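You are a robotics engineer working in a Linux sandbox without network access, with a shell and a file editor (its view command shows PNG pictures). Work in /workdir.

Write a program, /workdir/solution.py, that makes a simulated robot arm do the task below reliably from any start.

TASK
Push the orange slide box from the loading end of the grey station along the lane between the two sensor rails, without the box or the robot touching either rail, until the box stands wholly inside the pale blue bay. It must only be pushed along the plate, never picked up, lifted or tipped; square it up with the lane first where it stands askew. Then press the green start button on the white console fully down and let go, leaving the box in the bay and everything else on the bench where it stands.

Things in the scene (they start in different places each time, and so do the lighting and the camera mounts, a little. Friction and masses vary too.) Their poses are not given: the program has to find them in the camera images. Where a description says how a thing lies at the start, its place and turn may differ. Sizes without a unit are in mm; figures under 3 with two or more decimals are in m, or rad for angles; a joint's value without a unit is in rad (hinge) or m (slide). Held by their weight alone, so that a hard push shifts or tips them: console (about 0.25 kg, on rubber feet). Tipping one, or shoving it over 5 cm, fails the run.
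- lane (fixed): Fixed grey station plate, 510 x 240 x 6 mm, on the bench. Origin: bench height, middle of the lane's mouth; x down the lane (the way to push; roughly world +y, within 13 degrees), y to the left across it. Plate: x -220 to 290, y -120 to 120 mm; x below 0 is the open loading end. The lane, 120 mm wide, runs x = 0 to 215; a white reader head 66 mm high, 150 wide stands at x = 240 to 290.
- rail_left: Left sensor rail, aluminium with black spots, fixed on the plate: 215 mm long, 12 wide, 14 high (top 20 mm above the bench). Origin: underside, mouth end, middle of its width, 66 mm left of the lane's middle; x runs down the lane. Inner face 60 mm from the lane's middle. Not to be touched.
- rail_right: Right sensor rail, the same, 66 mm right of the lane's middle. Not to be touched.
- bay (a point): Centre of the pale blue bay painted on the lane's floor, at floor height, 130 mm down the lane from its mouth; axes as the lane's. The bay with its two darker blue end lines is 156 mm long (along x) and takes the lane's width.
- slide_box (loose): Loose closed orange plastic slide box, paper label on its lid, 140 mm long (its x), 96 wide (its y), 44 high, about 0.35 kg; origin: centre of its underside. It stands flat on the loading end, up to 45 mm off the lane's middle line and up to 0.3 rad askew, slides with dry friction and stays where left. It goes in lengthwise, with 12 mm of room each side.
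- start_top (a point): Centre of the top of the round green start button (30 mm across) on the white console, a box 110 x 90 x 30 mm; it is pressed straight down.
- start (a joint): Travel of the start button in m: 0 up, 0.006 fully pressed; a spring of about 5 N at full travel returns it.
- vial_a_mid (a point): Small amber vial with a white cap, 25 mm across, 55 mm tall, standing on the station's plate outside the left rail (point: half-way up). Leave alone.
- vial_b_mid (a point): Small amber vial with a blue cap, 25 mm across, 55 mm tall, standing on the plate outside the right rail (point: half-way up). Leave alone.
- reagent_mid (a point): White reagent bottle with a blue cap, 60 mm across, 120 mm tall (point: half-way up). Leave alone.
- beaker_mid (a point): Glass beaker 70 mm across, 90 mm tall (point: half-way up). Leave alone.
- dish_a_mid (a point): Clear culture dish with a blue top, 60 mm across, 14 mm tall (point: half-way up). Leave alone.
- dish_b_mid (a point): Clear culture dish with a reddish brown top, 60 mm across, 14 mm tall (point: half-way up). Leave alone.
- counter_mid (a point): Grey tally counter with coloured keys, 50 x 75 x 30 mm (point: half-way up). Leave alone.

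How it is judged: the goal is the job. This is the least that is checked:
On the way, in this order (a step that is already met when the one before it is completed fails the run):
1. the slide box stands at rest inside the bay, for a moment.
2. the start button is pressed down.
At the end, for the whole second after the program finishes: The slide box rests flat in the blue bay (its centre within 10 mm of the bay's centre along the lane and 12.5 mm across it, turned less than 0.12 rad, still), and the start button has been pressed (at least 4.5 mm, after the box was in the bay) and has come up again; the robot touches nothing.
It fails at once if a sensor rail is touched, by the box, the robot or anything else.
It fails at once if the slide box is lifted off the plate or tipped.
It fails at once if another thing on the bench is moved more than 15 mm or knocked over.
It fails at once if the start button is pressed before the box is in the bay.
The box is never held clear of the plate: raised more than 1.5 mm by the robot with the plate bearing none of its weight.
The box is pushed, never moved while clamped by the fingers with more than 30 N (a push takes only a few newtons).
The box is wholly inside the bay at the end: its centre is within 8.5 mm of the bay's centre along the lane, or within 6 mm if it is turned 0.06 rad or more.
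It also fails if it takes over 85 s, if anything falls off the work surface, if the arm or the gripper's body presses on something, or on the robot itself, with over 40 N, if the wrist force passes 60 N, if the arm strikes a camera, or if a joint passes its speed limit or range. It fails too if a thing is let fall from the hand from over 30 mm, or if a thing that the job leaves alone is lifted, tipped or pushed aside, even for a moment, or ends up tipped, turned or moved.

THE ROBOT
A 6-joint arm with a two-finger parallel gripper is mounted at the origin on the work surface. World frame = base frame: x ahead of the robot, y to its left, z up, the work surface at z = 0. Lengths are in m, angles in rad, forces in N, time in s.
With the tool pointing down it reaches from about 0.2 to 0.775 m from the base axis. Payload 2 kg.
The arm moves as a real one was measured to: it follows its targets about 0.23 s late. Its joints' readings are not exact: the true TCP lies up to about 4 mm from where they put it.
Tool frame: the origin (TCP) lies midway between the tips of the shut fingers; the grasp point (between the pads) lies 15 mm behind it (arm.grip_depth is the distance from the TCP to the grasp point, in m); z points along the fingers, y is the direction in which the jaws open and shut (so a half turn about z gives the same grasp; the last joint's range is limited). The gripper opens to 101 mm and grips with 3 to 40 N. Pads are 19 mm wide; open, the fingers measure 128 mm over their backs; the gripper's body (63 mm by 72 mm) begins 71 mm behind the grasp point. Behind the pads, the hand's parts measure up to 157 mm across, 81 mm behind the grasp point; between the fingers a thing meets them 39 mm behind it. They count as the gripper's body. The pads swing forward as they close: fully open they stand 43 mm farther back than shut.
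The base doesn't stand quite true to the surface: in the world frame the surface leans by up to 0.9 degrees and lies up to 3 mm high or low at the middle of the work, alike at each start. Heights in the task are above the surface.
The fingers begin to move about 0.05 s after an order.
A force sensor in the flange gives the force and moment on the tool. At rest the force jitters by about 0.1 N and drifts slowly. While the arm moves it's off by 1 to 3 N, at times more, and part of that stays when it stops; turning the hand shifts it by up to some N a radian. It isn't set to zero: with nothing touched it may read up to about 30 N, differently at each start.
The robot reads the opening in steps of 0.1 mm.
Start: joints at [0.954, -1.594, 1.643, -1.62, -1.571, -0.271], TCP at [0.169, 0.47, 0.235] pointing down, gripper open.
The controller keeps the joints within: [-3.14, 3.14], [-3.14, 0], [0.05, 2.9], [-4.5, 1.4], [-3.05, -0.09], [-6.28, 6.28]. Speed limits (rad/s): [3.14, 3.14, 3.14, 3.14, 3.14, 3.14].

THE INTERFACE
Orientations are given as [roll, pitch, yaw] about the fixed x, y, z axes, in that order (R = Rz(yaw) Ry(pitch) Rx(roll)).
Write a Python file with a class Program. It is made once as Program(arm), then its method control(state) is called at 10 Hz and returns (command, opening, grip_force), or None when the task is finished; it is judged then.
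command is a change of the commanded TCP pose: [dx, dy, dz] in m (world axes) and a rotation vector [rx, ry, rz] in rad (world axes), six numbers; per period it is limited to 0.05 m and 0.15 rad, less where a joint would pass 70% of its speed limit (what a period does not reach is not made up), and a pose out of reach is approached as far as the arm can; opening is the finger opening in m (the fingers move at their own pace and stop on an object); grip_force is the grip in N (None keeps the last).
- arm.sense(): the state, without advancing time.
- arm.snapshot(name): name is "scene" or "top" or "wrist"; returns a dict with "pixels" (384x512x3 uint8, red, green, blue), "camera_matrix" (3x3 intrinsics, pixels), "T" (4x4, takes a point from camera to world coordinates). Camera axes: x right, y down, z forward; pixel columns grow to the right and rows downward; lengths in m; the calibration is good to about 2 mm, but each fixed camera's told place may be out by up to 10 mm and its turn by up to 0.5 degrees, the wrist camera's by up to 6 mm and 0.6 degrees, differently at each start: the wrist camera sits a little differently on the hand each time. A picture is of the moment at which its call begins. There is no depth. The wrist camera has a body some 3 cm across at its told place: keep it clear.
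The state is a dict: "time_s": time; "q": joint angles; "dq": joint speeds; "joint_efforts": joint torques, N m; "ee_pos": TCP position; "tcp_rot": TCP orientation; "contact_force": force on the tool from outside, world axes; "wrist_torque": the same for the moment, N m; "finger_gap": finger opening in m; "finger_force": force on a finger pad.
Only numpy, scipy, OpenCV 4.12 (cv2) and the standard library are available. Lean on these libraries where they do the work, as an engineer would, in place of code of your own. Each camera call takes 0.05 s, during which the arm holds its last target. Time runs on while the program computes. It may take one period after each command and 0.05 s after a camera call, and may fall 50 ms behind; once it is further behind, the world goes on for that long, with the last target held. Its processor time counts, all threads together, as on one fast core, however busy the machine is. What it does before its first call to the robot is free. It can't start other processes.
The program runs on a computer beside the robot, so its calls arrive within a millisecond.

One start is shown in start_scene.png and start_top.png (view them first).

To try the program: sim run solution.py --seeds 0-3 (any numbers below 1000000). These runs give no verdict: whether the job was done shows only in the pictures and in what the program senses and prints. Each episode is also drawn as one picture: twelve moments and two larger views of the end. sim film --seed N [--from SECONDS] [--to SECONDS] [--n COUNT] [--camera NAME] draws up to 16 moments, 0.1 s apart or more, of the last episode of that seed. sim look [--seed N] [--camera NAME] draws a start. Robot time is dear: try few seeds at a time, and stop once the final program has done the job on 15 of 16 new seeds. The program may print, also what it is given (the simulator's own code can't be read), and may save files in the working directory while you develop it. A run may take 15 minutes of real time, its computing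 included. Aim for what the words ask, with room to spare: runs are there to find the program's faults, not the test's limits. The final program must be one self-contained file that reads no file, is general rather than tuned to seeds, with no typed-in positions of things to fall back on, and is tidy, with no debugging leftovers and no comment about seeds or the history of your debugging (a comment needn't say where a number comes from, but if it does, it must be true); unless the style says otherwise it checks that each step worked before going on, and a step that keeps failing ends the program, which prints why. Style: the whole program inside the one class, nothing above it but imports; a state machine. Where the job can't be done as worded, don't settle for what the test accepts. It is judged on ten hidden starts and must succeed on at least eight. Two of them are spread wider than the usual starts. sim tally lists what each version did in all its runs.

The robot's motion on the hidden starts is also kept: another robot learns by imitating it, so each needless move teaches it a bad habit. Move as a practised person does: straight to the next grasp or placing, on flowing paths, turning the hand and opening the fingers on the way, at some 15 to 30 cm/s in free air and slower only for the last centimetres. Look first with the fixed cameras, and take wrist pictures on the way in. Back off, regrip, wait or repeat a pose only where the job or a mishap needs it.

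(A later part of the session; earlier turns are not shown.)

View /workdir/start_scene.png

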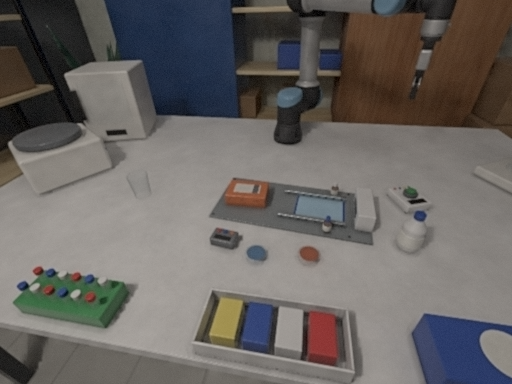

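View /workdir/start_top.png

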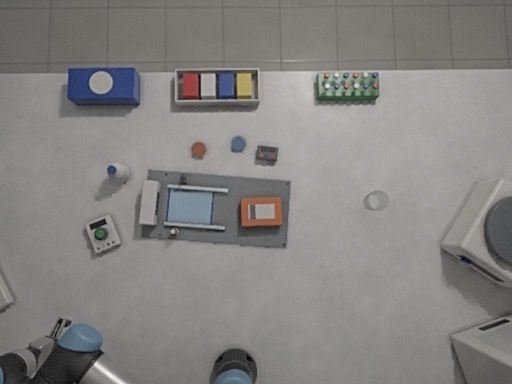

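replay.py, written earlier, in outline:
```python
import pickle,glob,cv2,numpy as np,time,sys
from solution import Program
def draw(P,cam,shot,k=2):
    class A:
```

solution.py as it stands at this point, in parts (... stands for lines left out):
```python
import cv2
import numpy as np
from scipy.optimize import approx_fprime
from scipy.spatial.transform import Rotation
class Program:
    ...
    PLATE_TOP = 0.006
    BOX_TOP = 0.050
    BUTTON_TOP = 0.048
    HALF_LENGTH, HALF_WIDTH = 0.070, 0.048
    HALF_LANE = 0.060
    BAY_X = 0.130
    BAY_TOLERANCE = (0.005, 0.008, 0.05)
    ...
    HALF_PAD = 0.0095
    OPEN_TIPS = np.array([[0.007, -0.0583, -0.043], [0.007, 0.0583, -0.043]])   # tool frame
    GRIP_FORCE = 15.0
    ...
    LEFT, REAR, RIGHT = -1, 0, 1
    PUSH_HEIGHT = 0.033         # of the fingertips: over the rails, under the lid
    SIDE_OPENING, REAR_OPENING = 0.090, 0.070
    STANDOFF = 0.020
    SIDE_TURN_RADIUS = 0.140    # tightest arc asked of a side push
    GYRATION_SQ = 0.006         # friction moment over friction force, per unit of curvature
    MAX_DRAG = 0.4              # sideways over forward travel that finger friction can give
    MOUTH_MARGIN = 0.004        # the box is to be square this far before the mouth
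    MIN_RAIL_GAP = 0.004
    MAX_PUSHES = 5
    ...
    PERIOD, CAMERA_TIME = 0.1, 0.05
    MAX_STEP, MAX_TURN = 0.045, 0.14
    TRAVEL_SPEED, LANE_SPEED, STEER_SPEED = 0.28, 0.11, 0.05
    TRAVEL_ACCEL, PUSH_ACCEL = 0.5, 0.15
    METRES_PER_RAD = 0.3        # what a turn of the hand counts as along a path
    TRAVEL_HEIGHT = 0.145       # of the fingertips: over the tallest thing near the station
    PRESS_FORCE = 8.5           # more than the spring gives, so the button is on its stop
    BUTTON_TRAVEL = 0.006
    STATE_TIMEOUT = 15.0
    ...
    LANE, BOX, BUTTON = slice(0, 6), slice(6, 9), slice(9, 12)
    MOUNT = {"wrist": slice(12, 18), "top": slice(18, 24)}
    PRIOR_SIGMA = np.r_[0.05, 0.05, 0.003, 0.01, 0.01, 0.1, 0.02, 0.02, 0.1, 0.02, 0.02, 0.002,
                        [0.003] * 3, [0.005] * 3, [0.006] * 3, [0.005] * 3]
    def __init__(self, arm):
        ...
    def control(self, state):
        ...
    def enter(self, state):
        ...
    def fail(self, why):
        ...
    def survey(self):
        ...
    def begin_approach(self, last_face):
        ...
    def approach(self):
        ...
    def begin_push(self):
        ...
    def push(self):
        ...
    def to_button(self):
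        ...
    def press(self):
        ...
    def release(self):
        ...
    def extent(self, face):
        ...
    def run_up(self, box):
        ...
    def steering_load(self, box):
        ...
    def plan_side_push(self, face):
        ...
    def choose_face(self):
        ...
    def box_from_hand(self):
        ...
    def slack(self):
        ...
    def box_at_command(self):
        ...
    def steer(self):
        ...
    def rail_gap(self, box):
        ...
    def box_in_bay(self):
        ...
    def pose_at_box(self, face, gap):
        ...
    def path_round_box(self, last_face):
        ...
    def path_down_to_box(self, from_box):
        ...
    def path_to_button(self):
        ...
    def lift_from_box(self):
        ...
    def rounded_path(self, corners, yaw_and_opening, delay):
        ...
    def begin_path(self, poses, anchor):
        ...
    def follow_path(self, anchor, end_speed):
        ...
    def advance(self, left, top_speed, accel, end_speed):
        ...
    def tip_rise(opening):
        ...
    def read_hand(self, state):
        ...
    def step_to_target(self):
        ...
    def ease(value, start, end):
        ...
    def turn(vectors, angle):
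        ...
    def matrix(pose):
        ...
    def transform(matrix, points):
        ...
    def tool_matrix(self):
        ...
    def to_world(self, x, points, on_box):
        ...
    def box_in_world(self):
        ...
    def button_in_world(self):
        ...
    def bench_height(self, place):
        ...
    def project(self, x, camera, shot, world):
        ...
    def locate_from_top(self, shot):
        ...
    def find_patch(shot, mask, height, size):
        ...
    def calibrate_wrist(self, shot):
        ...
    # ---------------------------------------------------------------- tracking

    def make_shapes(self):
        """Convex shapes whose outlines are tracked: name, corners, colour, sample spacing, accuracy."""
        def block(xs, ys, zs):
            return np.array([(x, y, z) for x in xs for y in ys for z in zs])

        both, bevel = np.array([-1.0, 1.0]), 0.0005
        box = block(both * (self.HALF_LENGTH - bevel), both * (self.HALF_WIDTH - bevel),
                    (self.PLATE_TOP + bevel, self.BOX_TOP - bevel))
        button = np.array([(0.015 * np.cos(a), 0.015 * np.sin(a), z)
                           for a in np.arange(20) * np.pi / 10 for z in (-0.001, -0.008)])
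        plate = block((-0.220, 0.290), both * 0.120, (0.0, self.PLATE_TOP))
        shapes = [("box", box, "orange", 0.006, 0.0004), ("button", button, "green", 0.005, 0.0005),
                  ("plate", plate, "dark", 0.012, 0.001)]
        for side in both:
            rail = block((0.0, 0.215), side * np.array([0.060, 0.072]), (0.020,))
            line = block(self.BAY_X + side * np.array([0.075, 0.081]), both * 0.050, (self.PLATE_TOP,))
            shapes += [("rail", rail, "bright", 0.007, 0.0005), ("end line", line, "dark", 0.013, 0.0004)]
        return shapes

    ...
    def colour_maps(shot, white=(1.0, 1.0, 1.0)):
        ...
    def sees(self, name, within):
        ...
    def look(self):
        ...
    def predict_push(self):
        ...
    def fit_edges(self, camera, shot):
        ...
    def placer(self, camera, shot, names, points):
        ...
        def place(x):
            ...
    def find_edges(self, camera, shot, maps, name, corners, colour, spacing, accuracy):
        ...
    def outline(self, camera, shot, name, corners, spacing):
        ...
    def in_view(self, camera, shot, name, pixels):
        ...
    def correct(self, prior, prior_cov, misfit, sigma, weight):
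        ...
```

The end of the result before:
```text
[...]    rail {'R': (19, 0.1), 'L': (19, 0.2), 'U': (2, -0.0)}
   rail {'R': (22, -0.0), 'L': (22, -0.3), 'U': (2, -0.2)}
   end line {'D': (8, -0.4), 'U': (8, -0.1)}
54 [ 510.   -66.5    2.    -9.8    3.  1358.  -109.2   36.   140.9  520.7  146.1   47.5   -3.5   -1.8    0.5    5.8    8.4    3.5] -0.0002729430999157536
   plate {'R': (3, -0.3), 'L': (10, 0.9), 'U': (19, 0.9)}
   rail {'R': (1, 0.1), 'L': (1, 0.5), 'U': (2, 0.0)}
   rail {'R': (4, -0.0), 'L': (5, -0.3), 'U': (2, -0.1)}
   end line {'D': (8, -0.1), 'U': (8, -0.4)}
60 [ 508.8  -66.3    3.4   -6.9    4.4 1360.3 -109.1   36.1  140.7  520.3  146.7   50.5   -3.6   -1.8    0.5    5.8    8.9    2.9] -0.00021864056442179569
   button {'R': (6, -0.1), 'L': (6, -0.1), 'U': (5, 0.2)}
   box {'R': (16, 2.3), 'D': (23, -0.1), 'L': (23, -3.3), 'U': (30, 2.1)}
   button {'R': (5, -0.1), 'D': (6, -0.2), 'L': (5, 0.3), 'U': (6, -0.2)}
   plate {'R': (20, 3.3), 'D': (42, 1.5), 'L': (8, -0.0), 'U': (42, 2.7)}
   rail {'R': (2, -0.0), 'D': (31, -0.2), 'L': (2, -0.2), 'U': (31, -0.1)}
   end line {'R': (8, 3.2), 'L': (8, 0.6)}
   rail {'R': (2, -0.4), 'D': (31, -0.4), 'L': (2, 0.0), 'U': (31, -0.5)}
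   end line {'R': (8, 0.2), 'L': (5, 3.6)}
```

```bash
cd /workdir; python3 - <<'E'
s=open('solution.py').read()
s=s.replace('''        both, bevel =''','''        def ring(x, y, radius, zs):
            return np.array([(x + radius * np.cos(a), y + radius * np.sin(a), z)
                             for a in np.arange(20) * np.pi / 10 for z in zs])

        both, bevel =''')
s=s.replace('''np.array([(0.015 * np.cos(a), 0.015 * np.sin(a), z)
                           for a in np.arange(20) * np.pi / 10 for z in (-0.001, -0.008)])''','ring(0.0, 0.0, 0.015, (-0.001, -0.008))')
s=s.replace('"dark", 0.012, 0.001)','"dark", 0.012, 0.003)')
s=s.replace('''            shapes += [("rail", rail, "bright", 0.007, 0.0005), ("end line", line, "dark", 0.013, 0.0004)]''',
'''            screw = ring(-0.210, side * 0.108, 0.004, (self.PLATE_TOP,))
            shapes += [("rail", rail, "bright", 0.007, 0.0005), ("end line", line, "dark", 0.013, 0.0004),
                       ("screw", screw, "dark", 0.002, 0.0012)]''')
open('solution.py','w').write(s)
E
cat > r3.py <<'E'
from replay import *
from scipy.optimize import least_squares
log,pics=pickle.load(open(glob.glob('data/e_*')[0],'rb'))
class A:
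    def snapshot(s,n): return s.p
a=A();P=Program(a);P.read_hand(pics[0]['st']);P.locate_from_top(pics[0]);P.calibrate_wrist(pics[2]);x0=P.x.copy();c=P.cov.copy();c[6:9,6:9]+=np.diag([.004,.004,.03])**2;W=np.linalg.cholesky(np.linalg.inv(c)).T
print(P.x*1000)
obs=[]
for i,p in enumerate(pics):
    if i<10 or p['name']!='wrist':continue
    a.p=p;P.read_hand(p['st']);P.look()
    if i in (15,17,20,23,26,28,30,31,35,40,48,50,51,52,53):
        print(i,P.x[:18]*1000,P.bench_height(P.hand[:2]))
        m=P.colour_maps(p);f=[e for e in (P.find_edges('wrist',p,m,*s) for s in P.shapes if s[0]!='plate') if e is not None]
        obs.append((p,*map(np.concatenate,zip(*f))))
def res(z):
    x=z[:24];g=z[24:35];d=z[35:].reshape(-1,3);out=[W@(x-x0),d.ravel()/.0007,g/np.r_[[.003]*9,.05,.02]]
    for (p,n,pt,nr,px,sg,w),dd in zip(obs,d):
        pt=pt.copy();b=n=='box';t=(pt[b,2:]-.0065)/.043;pt[b,:2]*=1+(t*g[:2]+(1-t)*g[2:4])/[.07,.048];pt[b,2]+=g[8]*t[:,0]
        s=n=='screw';pt[s,0]+=g[4];pt[s,1]+=g[5]*np.sign(pt[s,1]);pt[s,2]+=g[6]
        xx=x.copy();xx[:3]+=dd;q,sc,_=P.placer('wrist',p,n,pt)(xx);c=p['camera_matrix'][:2,2];u=(q-c)/419;q=c+419*u*(1+g[10]+g[9]*(u*u).sum(1,keepdims=True))
        out.append((((q-px)*nr).sum(1)+s*g[7]*sc)/sg)
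    return np.concatenate(out)
r=least_squares(res,np.r_[P.x,np.zeros(11+3*len(obs))],loss='soft_l1',x_scale=1e-3)
print(r.x[:18]*1000,'\n',r.x[24:35]*1000,'\n',r.x[35:].reshape(-1,3).T*1000,np.median(abs(r.fun)))
E
python3 r3.py
```

```text
[ 510.8  -68.     1.8   -4.3    1.1 1350.6 -112.    35.3  147.3  521.   146.6   47.9   -2.    -2.6    0.4    1.2   -0.2    4.4   -0.     0.6    7.3    0.1   -1.2    0.1]
15 [ 511.1  -66.5    4.3   -6.    -1.  1355.9 -111.    35.6  133.6  521.3  146.2   47.9   -1.7   -2.7    0.5    0.1   -1.7    5.3] 0.00413915348038651
17 [ 512.8  -68.1    3.    -5.2    3.9 1353.6 -109.8   36.3  137.7  521.   146.4   47.9   -2.    -2.5    0.5    1.7   -0.3    3.8] 0.004041062407965255
20 [ 513.   -68.4    3.2   -4.2   10.5 1354.5 -110.    36.6  137.7  520.7  146.5   47.9   -2.1   -2.2    0.4    3.1    0.5    4.3] 0.00522217314900174
23 [ 512.1  -69.5    1.2   -5.2   17.  1355.7 -110.    36.8  136.3  520.7  146.6   47.9   -2.3   -2.3    0.4    2.9    1.6    4.9] 0.004243156580277992
26 [ 512.2  -69.3    0.8   -6.    16.6 1355.9 -110.1   36.8  136.   520.8  146.6   47.9   -2.3   -2.3    0.4    2.9    1.7    4.8] 0.004301316822870304
28 [ 512.3  -69.2    1.4   -8.3   15.8 1356.3 -109.9   36.8  136.4  521.   146.6   47.9   -2.6   -2.1    0.4    3.9    3.3    5.2] 0.005616701123983147
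30 [ 511.6  -69.     0.4   -9.1   16.8 1356.5 -109.8   36.8  136.5  521.   146.6   47.9   -3.    -2.     0.4    4.3    5.5    5.7] 0.003989077641864487
31 [ 511.4  -69.1    0.3   -9.4   17.4 1356.3 -109.7   36.8  136.5  521.   146.6   47.9   -3.1   -2.1    0.5    3.9    6.4    5.9] 0.0034191082856945805
35 [ 511.6  -69.1    0.4  -11.2   13.5 1355.4 -109.5   36.7  137.5  521.2  146.5   47.9   -3.3   -1.9    0.4    5.     7.6    6. ] 0.0041714216914049956
40 [ 511.8  -69.6    0.5  -10.8   14.3 1353.7 -109.5   36.7  137.1  521.1  146.5   47.9   -3.4   -1.9    0.4    5.1    7.8    6. ] 0.004383585945801259
48 [ 512.9  -68.2    1.9  -13.9   14.4 1353.8 -109.7   36.7  137.   521.4  146.6   47.9   -3.3   -2.1    0.4    4.2    7.5    5.9] 0.006585240179574898
50 [ 512.1  -67.7    1.5  -14.9   12.3 1354.7 -109.7   36.7  136.8  521.5  146.6   47.9   -3.3   -2.     0.4    4.6    7.5    5.5] 0.0050343646275899335
51 [ 511.7  -67.7    2.2  -13.2   11.6 1354.7 -109.7   36.7  137.2  521.4  146.6   47.9   -3.3   -2.     0.4    4.8    7.2    5.1] 0.004114445759163974
52 [ 511.1  -67.2    2.3  -13.8   11.4 1355.3 -109.8   36.7  137.1  521.5  146.6   47.9   -3.3   -2.     0.4    4.9    7.2    4.8] 0.002715702472158764
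53 [ 510.3  -66.6    2.5  -12.9   10.7 1356.2 -109.7   36.7  137.1  521.5  146.5   47.9   -3.3   -2.     0.4    4.8    7.3    4.2] 0.0012874882282341538
[ 511.7  -67.7    1.    -7.3    7.8 1358.6 -111.    36.9  137.6  521.4  146.5   47.9   -4.    -2.6    0.6    0.5   11.2    2.5] 
 [-0.  -0.1  0.1 -1.6 -1.7  0.1  0.8 -0.  -0.5  0.4  3.9] 
 [[-0.   0.2  0.2  0.   0.1  0.1 -0.1 -0.1 -0.2 -0.2  0.5  0.4  0.1 -0.4 -0.7]
 [ 0.3  0.2  0.1 -0.2 -0.1 -0.1 -0.  -0.2  0.2 -0.5  0.3  0.5  0.1 -0.7  0.1]
 [-0.3 -0.2 -0.1  0.2  0.   0.  -0.2 -0.1 -0.  -0.   0.2  0.2  0.1  0.3 -0.1]] 0.19401563413671782
```

```bash
cd /workdir; sed -i 's/ring(-0.210, side \* 0.108, 0.004, (self.PLATE_TOP,))/ring(-0.2115, side * 0.108, 0.004, (0.0068,))/; s/np.array(\[-1.0, 1.0\]), 0.0005/np.array([-1.0, 1.0]), 0.0007/' solution.py
cat > wrap.txt <<'E'

import pickle
Base=Program
class Program(Base):
    def __init__(s,arm):
        super().__init__(arm); s.log=[]; s.shot=None
    def fit_edges(s,c,shot):
        s.shot=(c,shot); return super().fit_edges(c,shot)
    def control(s,st):
        s.shot=None; name=s.state.__name__; r=super().control(st)
        s.log.append(dict(st=st,name=name,x=s.x.copy(),cov=s.cov.copy(),hand=s.hand.copy(),cmd=s.command.copy(),shot=s.shot,face=getattr(s,'face',0),reach=getattr(s,'reach',0),f0=s.free_force.copy(),seen=[k for k,v in s.seen.items() if v==s.now]))
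        if r is None:
            k=int(abs(s.log[0]['shot'][1]['T'][0,3])*1e7); print('LOG',k); pickle.dump(s.log,open('data/r_%d.pkl'%k,'wb'))
        return r
E
cat > show.py <<'E'
from replay import *
def load(k): return pickle.load(open('data/r_%s.pkl'%k,'rb'))
def setup(l):
    P=Program(None);P.x=l['x'];P.cov=l['cov'];P.hand=l['hand'];P.sensed=l['st'];P.face=l['face'];return P
if __name__=='__main__':
  mode=sys.argv[1]
  for k in sys.argv[2:]:
    L=load(k);print('==',k,'min rail gap %.1f'%(1000*min(setup(l).rail_gap(l['x'][6:9]) for l in L)),'max dt %.2f'%np.diff([l['st']['time_s'] for l in L[1:]]).max(),'load %.2f'%setup(L[0]).steering_load(L[0]['x'][6:9]))
    for i,l in enumerate(L):
        if mode=='all' or i in(0,len(L)-1) or L[i+1]['name']!=l['name']:
            P=setup(l);ex=np.array(P.box_from_hand()) if l['name'] in('approach','push') else np.r_[l['hand'][:3]-P.button_in_world(),P.x[11]]
            print(i,'%.2f'%l['st']['time_s'],l['name'],l['face'],'cmd',l['cmd']*1000,'box',l['x'][6:9]*1000,'rel',ex*1000,'F',l['st']['contact_force']-l['f0'],''.join(s[:2] for s in sorted(l['seen'])))
E
cat solution.py wrap.txt > dev.py; sim run dev.py --seeds 0 | tee o.txt; python3 show.py all $(grep LOG o.txt | awk '{print $2}')
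```

```text
seed 0: ran (16.15 s)
  peaks (forces smoothed over 0.04 s; joint_speed as a share of its limit): {'wrist_N': 19.93, 'joint_speed': 0.37}
  printed:
    Done: button pressed; the box is -1.2 mm along and -0.7 mm across from the bay's centre, turned -0.004 rad.
    LOG 4724460
seed 0 drawn, picture: /workdir/pics/film_4_0.png
1 run
== 4724460 min rail gap 11.0 max dt 0.15 load 3.61
0 0.00 survey -1 cmd [ 169.5  470.4  276.7 1225.   100.8] box [-112.8   35.5  148.5] rel [-312.    -2.2  228.7   47.9] F [0. 0. 0.] 
1 0.20 approach -1 cmd [ 171.   465.7  275.8 1223.6  100.8] box [-112.8   35.5  148.5] rel [ -507.5  -482.6 -1296.6] F [-0.2 -0.  -0.2] 
2 0.30 approach -1 cmd [ 174.   456.4  273.9 1220.7  100.8] box [-112.8   35.5  148.5] rel [ -507.3  -482.6 -1296.5] F [-0.1  0.1  0.1] 
3 0.40 approach -1 cmd [ 178.5  442.4  271.  1216.3  100.7] box [-112.8   35.5  148.5] rel [ -505.6  -481.7 -1296.1] F [-0.2  0.3  0.3] 
4 0.50 approach -1 cmd [ 184.5  423.7  267.1 1205.2  100.6] box [-112.8   35.5  148.5] rel [ -500.9  -479.2 -1294.6] F [-0.   0.3  0. ] 
5 0.60 approach -1 cmd [ 192.   400.3  262.4 1184.5  100.5] box [-112.8   35.5  148.5] rel [ -492.2  -474.8 -1291.7] F [-0.4  0.1 -0.1] 
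6 0.70 approach -1 cmd [ 200.5  374.2  257.  1150.6  100.2] box [-112.8   35.5  148.5] rel [ -478.4  -469.  -1285.6] F [-0.4  0.2 -0. ] 
7 0.80 approach -1 cmd [ 208.9  348.   251.6 1109.9   99.8] box [-112.8   35.5  148.5] rel [ -458.3  -462.7 -1273.3] F [-0.   0.3 -0.4] 
8 0.90 approach -1 cmd [ 217.3  321.8  246.3 1062.4   99.4] box [-112.8   35.5  148.5] rel [ -431.1  -457.3 -1252. ] F [ 0.1 -0.6 -0.1] 
9 1.00 approach -1 cmd [ 225.8  295.7  240.9 1005.9   99. ] box [-112.8   35.5  148.5] rel [ -398.3  -452.8 -1221.8] F [ 0.7  0.1 -0.4] 
10 1.10 approach -1 cmd [234.2 269.5 235.6 945.   98.5] box [-112.8   35.5  148.5] rel [ -361.7  -449.  -1183.6] F [ 0.5 -0.2  0. ] 
11 1.20 approach -1 cmd [242.6 243.4 230.2 880.1  97.9] box [-112.8   35.5  148.5] rel [ -322.1  -445.3 -1137.3] F [ 1.1  0.6 -0.1] 
12 1.30 approach -1 cmd [251.  217.2 224.8 810.2  97.3] box [-112.8   35.5  148.5] rel [ -280.5  -440.8 -1084.2] F [-0.8 -0.6  0.1] 
13 1.40 approach -1 cmd [259.5 191.1 219.5 737.7  96.7] box [-112.8   35.5  148.5] rel [ -237.8  -434.5 -1025.6] F [ 0.6  0.8 -0.1] 
14 1.50 approach -1 cmd [267.9 164.9 214.1 663.6  96.1] box [-112.8   35.5  148.5] rel [-194.6 -425.8 -961.8] F [0.7 0.1 0.3] 
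15 1.60 approach -1 cmd [276.3 138.7 208.7 588.1  95.5] box [-112.8   35.5  148.5] rel [-151.9 -414.1 -893.8] F [ 0.4 -0.   0.4] 
16 1.70 approach -1 cmd [284.8 112.6 203.4 512.6  94.9] box [-112.8   35.5  148.5] rel [-110.6 -399.1 -823. ] F [ 0.4 -0.9 -0. ] 
17 1.80 approach -1 cmd [293.2  86.4 198.  437.9  94.2] box [-112.8   35.5  148.5] rel [ -71.4 -380.5 -749.8] F [-0.1 -0.3 -0.2] 
18 1.90 approach -1 cmd [301.6  60.3 192.7 364.3  93.6] box [-112.8   35.5  148.5] rel [ -35.2 -358.7 -675.5] F [ 1.  -0.9  0.2] 
19 2.00 approach -1 cmd [310.1  34.1 187.3 294.4  93. ] box [-112.8   35.5  148.5] rel [  -2.5 -333.6 -600.7] F [ 0.4 -0.7  0.3] 
20 2.10 approach -1 cmd [318.5   8.  181.9 227.7  92.5] box [-112.8   35.5  148.5] rel [  26.1 -305.9 -526.5] F [ 0.1 -0.4  0.6] 
21 2.20 approach -1 cmd [326.9 -18.2 176.6 164.4  92. ] box [-112.8   35.5  148.5] rel [  50.1 -275.9 -453.8] F [-0.6 -0.7 -0.1] 
22 2.30 approach -1 cmd [335.3 -44.4 171.2 107.9  91.5] box [-112.8   35.5  148.5] rel [  69.3 -244.4 -383.7] F [0.6 0.5 0.4] 
23 2.40 approach -1 cmd [347.8 -81.8 162.   33.2  90.9] box [-112.8   35.2  146.9] rel [  84.2 -209.4 -317.8] F [ 0.6 -0.8 -0.9] bopl
24 2.55 approach -1 cmd [ 360.1 -118.7  147.8  -23.1   90.4] box [-112.8   35.1  140.8] rel [  97.  -163.5 -236.9] F [ 0.2 -0.4  0. ] bopl
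25 2.70 approach -1 cmd [ 371.  -150.3  123.6  -59.    90.1] box [-112.7   35.1  140.1] rel [ 101.2 -118.9 -161.4] F [ 0.2  0.2 -0.5] bopl
26 2.85 approach -1 cmd [ 375.3 -162.1   84.9  -71.5   90. ] box [-110.5   36.4  138.5] rel [ 97.6 -75.4 -98.1] F [ 0.5 -1.5  1.1] boplrasc
27 3.00 approach -1 cmd [ 376.9 -162.1   55.6  -71.6   90. ] box [-110.4   36.3  139.2] rel [ 89.2 -37.1 -49.2] F [-0.2 -2.   0.8] boplrasc
28 3.15 approach -1 cmd [ 380.9 -162.5   37.9  -71.6   90. ] box [-110.3   36.3  139.5] rel [ 81.8 -12.9 -21.5] F [ 0.6 -0.1 -0.6] boplrasc
29 3.30 approach -1 cmd [ 391.1 -163.5   36.1  -71.6   90. ] box [-110.3   36.3  139.3] rel [ 77.9  -3.9 -10.9] F [ 0.1 -0.3 -0.6] boplsc
30 3.45 push -1 cmd [ 398.6 -163.5   36.2  -81.1   90. ] box [-110.4   36.3  141.4] rel [74.5 -1.5 -5.5] F [-0.7  0.4  0.1] boplsc
31 3.60 push -1 cmd [ 406.3 -162.5   36.1 -111.3   90. ] box [-110.4   36.3  140.3] rel [67.8 -0.8 -5.5] F [-0.7  0.5 -1.2] bo
32 3.75 push -1 cmd [ 413.9 -161.7   35.9 -141.4   90. ] box [-110.3   36.4  139.4] rel [60.  -0.5 -0.4] F [-0.2  0.5 -0.7] bo
33 3.90 push -1 cmd [ 421.6 -161.1   35.8 -172.8   90. ] box [-109.4   29.8  120.9] rel [59.1 -0.5  0.1] F [-1.5 -0.   0.8] bo
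34 4.05 push -1 cmd [ 428.7 -160.6   35.7 -202.4   90. ] box [-108.5   22.2   94.4] rel [59.2 -0.5  0.2] F [-1.6  0.4  1.4] bo
35 4.20 push -1 cmd [ 432.1 -160.4   35.6 -217.6   90. ] box [-107.9   14.8   65.2] rel [59.1 -0.5  0.6] F [-1.2 -0.1  2. ] bo
36 4.35 push -1 cmd [ 432.1 -160.4   35.6 -217.6   90. ] box [-107.4    7.7   35.8] rel [59.1 -0.5  0.5] F [-1.5 -0.5  0.8] bo
37 4.50 push -1 cmd [ 432.1 -160.4   35.6 -217.6   90. ] box [-107.2    2.8   14.1] rel [59.  -0.5  0.4] F [-1.  -0.1  1.4] bo
38 4.65 push -1 cmd [ 432.1 -160.4   35.6 -217.6   90. ] box [-107.1    0.8    4.6] rel [59.  -0.5  0.3] F [-1.4  0.1  1.6] bo
39 4.80 push 0 cmd [ 432.1 -160.4   35.6 -217.6   90. ] box [-107.1    0.1    2.1] rel [  59.1   -0.6 1571.6] F [-1.6  0.   1.4] bo
40 4.95 approach 0 cmd [ 421.7 -160.5   35.5 -192.7   89.7] box [-107.1    0.     1.5] rel [  58.9   -0.5 1571.9] F [-0.9  0.1  0.9] bo
41 5.10 approach 0 cmd [ 411.8 -164.5   35.6 -117.7   88.8] box [-107.1   -0.     1.3] rel [  59.2   -0.5 1571.2] F [ 0.3 -0.2 -0.7] bo
42 5.25 approach 0 cmd [ 404.3 -173.3   35.6   -5.2   87.3] box [-107.1   -0.     1.4] rel [  64.5   -0.2 1556.3] F [ 0.5 -0.8 -0. ] bo
43 5.40 approach 0 cmd [ 397.6 -186.2   35.6  134.8   85.5] box [-107.    -0.     1.4] rel [  72.4    0.1 1507.5] F [-0.1  1.  -0.8] bo
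44 5.55 approach 0 cmd [ 394.2 -200.6   35.7  274.8   83.8] box [-106.9   -0.     1.4] rel [  79.8    0.5 1420.7] F [0.2 0.8 0.9] bo
45 5.70 approach 0 cmd [ 394.6 -215.6   35.9  414.8   82. ] box [-106.8   -0.     1.2] rel [  87.     0.6 1301.8] F [-0.   0.3  0.1] bo
46 5.85 approach 0 cmd [ 398.6 -230.2   36.   554.8   80.2] box [-106.8   -0.1    0.9] rel [  93.5    0.6 1168.2] F [-0.   0.5 -0.4] bopl
47 6.00 approach 0 cmd [ 406.2 -243.3   36.   694.8   78.4] box [-106.7   -0.2    0.6] rel [  99.     0.6 1029.8] F [0.3 1.4 0.4] bopl
48 6.15 approach 0 cmd [ 416.8 -254.    35.9  834.8   76.6] box [-106.7   -0.3    0.6] rel [103.1   0.6 890.4] F [-1.   0.8  0.2] bopl
49 6.30 approach 0 cmd [ 429.6 -261.9   35.8  974.8   74.8] box [-106.6   -0.4    0.5] rel [105.7   0.5 750.4] F [-1.4 -0.1 -0.2] bopl
50 6.45 approach 0 cmd [ 444.  -266.3   35.7 1114.8   73.1] box [-106.5   -0.4    0.5] rel [106.8   0.3 610.5] F [-0.6  1.1 -0.4] bopl
51 6.60 approach 0 cmd [ 456.6 -267.    35.7 1233.8   71.5] box [-106.5   -0.5    0.6] rel [106.2   0.2 470.5] F [-0.9  0.1 -0.2] bopl
52 6.75 approach 0 cmd [ 464.6 -265.2   35.6 1308.2   70.6] box [-106.4   -0.5    0.7] rel [104.1   0.2 331.2] F [-0.5  0.4  0.2] bopl
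53 6.90 approach 0 cmd [ 470.3 -259.2   35.6 1354.1   70. ] box [-106.4   -0.5    0.6] rel [100.9   0.  203.5] F [-1.   0.4  1. ] bopl
54 7.05 approach 0 cmd [ 471.1 -255.8   35.7 1355.2   70. ] box [-107.4    0.2   -2.2] rel [ 97.5   0.1 106.8] F [-0.5 -0.  -0.1] bosc
55 7.20 push 0 cmd [ 472.7 -248.5   35.9 1355.5   70. ] box [-107.6    0.2   -3.9] rel [91.9  0.1 39.4] F [-0.8  1.1 -0.7] bo
56 7.35 push 0 cmd [ 474.3 -241.2   36.  1355.8   70. ] box [-107.7    0.1   -5.4] rel [87.1  0.   8.9] F [-0.4  0.6 -0.2] bo
57 7.50 push 0 cmd [ 476.  -233.8   36.1 1356.    70. ] box [-107.8    0.2   -5.3] rel [81.   0.1 -0.4] F [-0.8  0.7 -0.5] bo
58 7.65 push 0 cmd [ 477.6 -226.5   36.  1356.3   70. ] box [-101.3    0.    -4.1] rel [80.7  0.1 -2. ] F [-1.4 -0.4 -1.6] bo
59 7.80 push 0 cmd [ 479.2 -219.2   36.  1356.5   70. ] box [-93.9   0.   -2.7] rel [80.7  0.1 -1.6] F [-0.8  0.4 -1.5] bo
60 7.95 push 0 cmd [ 480.8 -211.9   35.9 1356.6   70. ] box [-86.4  -0.   -1.8] rel [80.7  0.1 -1.2] F [-1.3  0.1 -1.4] bo
61 8.10 push 0 cmd [ 483.1 -201.2   35.9 1356.7   70. ] box [-78.9  -0.1  -1.4] rel [80.7  0.1 -0.9] F [-0.8  0.3 -1.2] bo
62 8.25 push 0 cmd [ 486.1 -187.3   35.8 1356.7   70. ] box [-71.3  -0.1  -1.4] rel [80.7  0.1 -1.2] F [-1.2 -0.9 -1.4] bo
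63 8.40 push 0 cmd [ 489.6 -171.2   35.7 1356.7   70. ] box [-61.9  -0.1  -1.6] rel [80.7  0.1 -1.3] F [-1.3 -0.7 -1.1] bo
64 8.55 push 0 cmd [ 493.1 -155.1   35.6 1356.7   70. ] box [-49.7  -0.2  -0.8] rel [80.7  0.1 -0.5] F [-1.2 -0.6 -1.9] bo
65 8.70 push 0 cmd [ 496.6 -138.9   35.5 1356.8   70. ] box [-34.9  -0.2  -1.4] rel [80.7  0.1 -1.2] F [-1.2 -0.9 -1.4] bo
66 8.85 push 0 cmd [ 500.1 -122.8   35.4 1356.8   70. ] box [-18.9  -0.2  -0.4] rel [80.8  0.1 -0.2] F [-1.8  0.1 -2.3] bo
67 9.00 push 0 cmd [ 503.6 -106.7   35.7 1356.4   70. ] box [-2.3 -0.2  3.9] rel [81.1  0.3  3. ] F [-1.4 -1.  -0.8] bora
68 9.15 push 0 cmd [ 507.1  -90.6   35.6 1356.    70. ] box [14.  -0.1  4.9] rel [81.   0.3  3.2] F [-0.6 -0.2 -1.3] bora
69 9.30 push 0 cmd [ 510.6  -74.4   35.5 1355.5   70. ] box [30.3 -0.1  5.2] rel [81.   0.4  3.3] F [-1.2 -0.7 -2. ] bora
70 9.45 push 0 cmd [ 514.1  -58.3   35.3 1355.2   70. ] box [46.7 -0.1  4.5] rel [81.   0.4  2.7] F [-1.1 -0.2 -1. ] bora
71 9.60 push 0 cmd [ 517.3  -43.9   35.2 1354.9   70. ] box [63.2 -0.1  3.4] rel [81.   0.5  1.8] F [-0.1 -1.  -0.2] bora
72 9.75 push 0 cmd [ 519.7  -32.9   35.1 1354.7   70. ] box [79.6 -0.1  1.7] rel [81.   0.6  0.5] F [-1.3 -0.9 -1.2] bora
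73 9.90 push 0 cmd [ 521.4  -25.1   34.9 1354.6   70. ] box [95.1 -0.1  0.8] rel [80.9  0.6  0. ] F [-1.9  0.3 -1. ] bora
74 10.05 push 0 cmd [ 522.4  -20.6   34.8 1354.6   70. ] box [108.1  -0.2   1. ] rel [80.9  0.6  0.5] F [-1.3  0.7 -0.8] bora
75 10.20 push 0 cmd [ 522.6  -19.7   34.8 1354.6   70. ] box [118.1  -0.3   0.6] rel [80.8  0.7  0.6] F [-1.4 -0.  -0.4] bora
76 10.35 push 0 cmd [ 522.6  -19.7   34.8 1354.6   70. ] box [124.9  -0.4   0.3] rel [80.9  0.7  0.6] F [-1.2 -1.   0.2] bora
77 10.50 push 0 cmd [ 522.6  -19.7   34.8 1354.6   70. ] box [128.2  -0.5   0.4] rel [80.8  0.7  0.8] F [-1.1 -0.3  1.1] bora
78 10.65 push 0 cmd [ 522.6  -19.7   34.8 1354.6   70. ] box [129.3  -0.5   0.1] rel [80.8  0.7  0.7] F [-1.  -0.6  1.2] bora
79 10.80 to_button 0 cmd [ 520.8  -28.1   40.9 1354.6   70. ] box [129.5  -0.5  -0. ] rel [  42.8 -492.8  -14.4   47.9] F [-0.8 -0.4  0.6] bora
80 10.95 to_button 0 cmd [ 520.1  -30.8   63.3 1354.6   70. ] box [129.5  -0.5  -0.1] rel [  42.7 -492.9  -14.4   47.9] F [-0.1  0.9 -0.8] bora
81 11.10 to_button 0 cmd [ 519.9  -31.1   97.1 1354.6   70. ] box [129.6  -0.5  -0.2] rel [  41.6 -496.9  -11.    47.9] F [-0.2 -0.1 -1.2] bora
82 11.25 to_button 0 cmd [ 518.1   -8.   130.1 1354.6   69.3] box [129.6  -0.5  -0.2] rel [  40.9 -501.2    2.9   47.9] F [-0.1  0.6 -0.4] boplra
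83 11.40 to_button 0 cmd [ 514.8   31.8  142.9 1354.6   66.4] box [129.7  -0.5  -0.4] rel [  41.2 -502.9   28.1   47.9] F [ 0.  -0.9 -0.5] boplra
84 11.55 to_button 0 cmd [ 511.2   73.6  147.  1354.6   61.5] box [129.7  -0.5  -0.5] rel [  40.9 -491.1   57.2   47.9] F [-0.2 -0.4  0.4] boplra
85 11.70 to_button 0 cmd [ 507.7  115.6  147.1 1354.6   55. ] box [129.7  -0.5  -1. ] rel [  39.  -462.7   78.1   47.9] F [-0.3 -0.5  0.7] boplra
86 11.85 to_button 0 cmd [ 503.9  157.4  146.8 1354.6   47.5] box [129.2  -0.6  -1.8] rel [  36.4 -425.    89.1   47.9] F [-0.3 -0.2  0.5] boenplra
87 12.00 to_button 0 cmd [ 500.1  199.3  146.  1354.6   39.3] box [129.1  -0.7  -3.3] rel [  33.5 -384.6   94.2   47.9] F [ 0.5 -0.1 -0.8] boenplra
88 12.15 to_button 0 cmd [ 496.3  241.2  145.4 1354.6   30.9] box [129.   -0.7  -3.9] rel [  30.3 -343.1   95.7   47.9] F [ 0.9  0.4 -0.2] boenplra
89 12.30 to_button 0 cmd [ 492.6  283.   144.8 1354.6   22.7] box [128.8  -0.7  -3.9] rel [  26.9 -301.3   96.7   47.9] F [-0.6  0.7 -0.2] boenplra
90 12.45 to_button 0 cmd [ 489.   324.8  144.5 1354.6   15.1] box [128.8  -0.7  -3.9] rel [  23.3 -259.6   96.6   47.9] F [-1.2  0.3  0.9] pl
91 12.60 to_button 0 cmd [ 485.5  366.7  144.3 1354.6    8.7] box [128.8  -0.7  -3.9] rel [  19.7 -217.8   96.5   47.9] F [0.7 0.8 0.3] pl
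92 12.75 to_button 0 cmd [ 482.1  408.4  141.1 1354.6    3.7] box [128.8  -0.7  -3.9] rel [  16.1 -176.1   96.6   47.9] F [-0.8 -0.6  0.4] pl
93 12.90 to_button 0 cmd [ 478.9  448.7  130.2 1354.6    0.7] box [128.8  -0.7  -3.9] rel [  12.6 -134.2   96.8   47.9] F [ 0.2  0.  -0.8] 
94 13.05 to_button 0 cmd [ 475.1  473.6  101.6 1354.6    0. ] box [128.8  -0.7  -4. ] rel [ 12.2 -93.7  94.2  48.1] F [ 0.4 -0.4  0.4] bu
95 13.20 to_button 0 cmd [ 474.4  473.8   76.2 1354.6    0. ] box [128.8  -0.7  -4. ] rel [  8.7 -52.3  85.9  48.6] F [0.  0.6 0.9] bu
96 13.35 to_button 0 cmd [ 474.3  473.5   60.3 1354.6    0. ] box [128.8  -0.7  -4. ] rel [  4.6 -20.   66.5  48.7] F [0.8 0.8 0. ] bu
97 13.50 to_button 0 cmd [ 474.2  473.3   53.1 1354.6    0. ] box [128.8  -0.7  -4. ] rel [ 1.8 -5.4 42.1 48.8] F [-0.4  0.5 -0.7] bu
98 13.65 press 0 cmd [ 474.2  473.3   50.6 1354.6    0. ] box [128.8  -0.7  -4. ] rel [ 0.7 -1.1 22.3 48.8] F [-0.6 -0.3 -1.1] 
99 13.75 press 0 cmd [ 474.2  473.3   48.2 1354.6    0. ] box [128.8  -0.7  -4. ] rel [ 0.3 -0.3 13.  48.8] F [-0.1  0.  -0.4] 
100 13.85 press 0 cmd [ 474.2  473.3   46.7 1354.6    0. ] box [128.8  -0.7  -4. ] rel [ 0.1  0.   6.5 48.8] F [-0.4 -0.2 -0.1] 
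101 13.95 press 0 cmd [ 474.2  473.3   45.8 1354.6    0. ] box [128.8  -0.7  -4. ] rel [ 0.1  0.1  2.3 48.8] F [-1.3 -0.7  1.8] 
102 14.05 press 0 cmd [ 474.2  473.3   45.2 1354.6    0. ] box [128.8  -0.7  -4. ] rel [ 0.1  0.2 -0.5 48.8] F [-1.2 -0.9  3.2] 
103 14.15 press 0 cmd [ 474.2  473.3   44.9 1354.6    0. ] box [128.8  -0.7  -4. ] rel [ 0.1  0.2 -2.4 48.8] F [-1.4 -1.2  4.3] 
104 14.25 press 0 cmd [ 474.2  473.3   49.9 1354.6    0. ] box [128.8  -0.7  -4. ] rel [ 0.2  0.2 -3.1 48.8] F [-3.  -2.9  9.2] 
105 14.35 release 0 cmd [ 474.2  473.3   59.9 1354.6    0. ] box [128.8  -0.7  -4. ] rel [ 0.2  0.3 -3.3 48.8] F [-2.5 -2.5  7.2] 
106 14.45 release 0 cmd [ 474.2  473.3   72.4 1354.6    0. ] box [128.8  -0.7  -4. ] rel [ 0.1  0.1 -2.5 48.8] F [ 1.4  1.  -4.5] 
107 14.55 release 0 cmd [ 474.2  473.3   81.8 1354.6    0. ] box [128.8  -0.7  -4. ] rel [ 0.1  0.2  2.  48.8] F [ 1.6  1.1 -4.3] 
108 14.65 release 0 cmd [ 474.2  473.3   88.6 1354.6    0. ] box [128.8  -0.7  -4. ] rel [ 0.   0.2 10.  48.8] F [ 0.9  0.9 -3.5] 
109 14.75 release 0 cmd [ 474.2  473.3   89.9 1354.6    0. ] box [128.8  -0.7  -4. ] rel [ 0.1  0.3 19.4 48.8] F [ 0.6  0.5 -1.9] 
110 14.85 release 0 cmd [ 474.2  473.3   89.9 1354.6    0. ] box [128.8  -0.7  -4. ] rel [ 0.2  0.3 28.1 48.8] F [ 0.2  0.5 -1.3]
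```

View /workdir/pics/film_4_0.png

```bash
cd /workdir; cat > fr.py <<'E'
from show import *
L=load(sys.argv[1]);ims=[draw(setup(L[int(i)]),*L[int(i)]['shot'])[0] for i in sys.argv[2:]]
cv2.imwrite('v.png',cv2.resize(np.vstack([np.hstack(ims[i:i+2]) for i in range(0,len(ims),2)]),None,fx=.75,fy=.75,interpolation=cv2.INTER_AREA))
E
python3 fr.py 4724460 35 54 67 78 84 86
```

View /workdir/v.png

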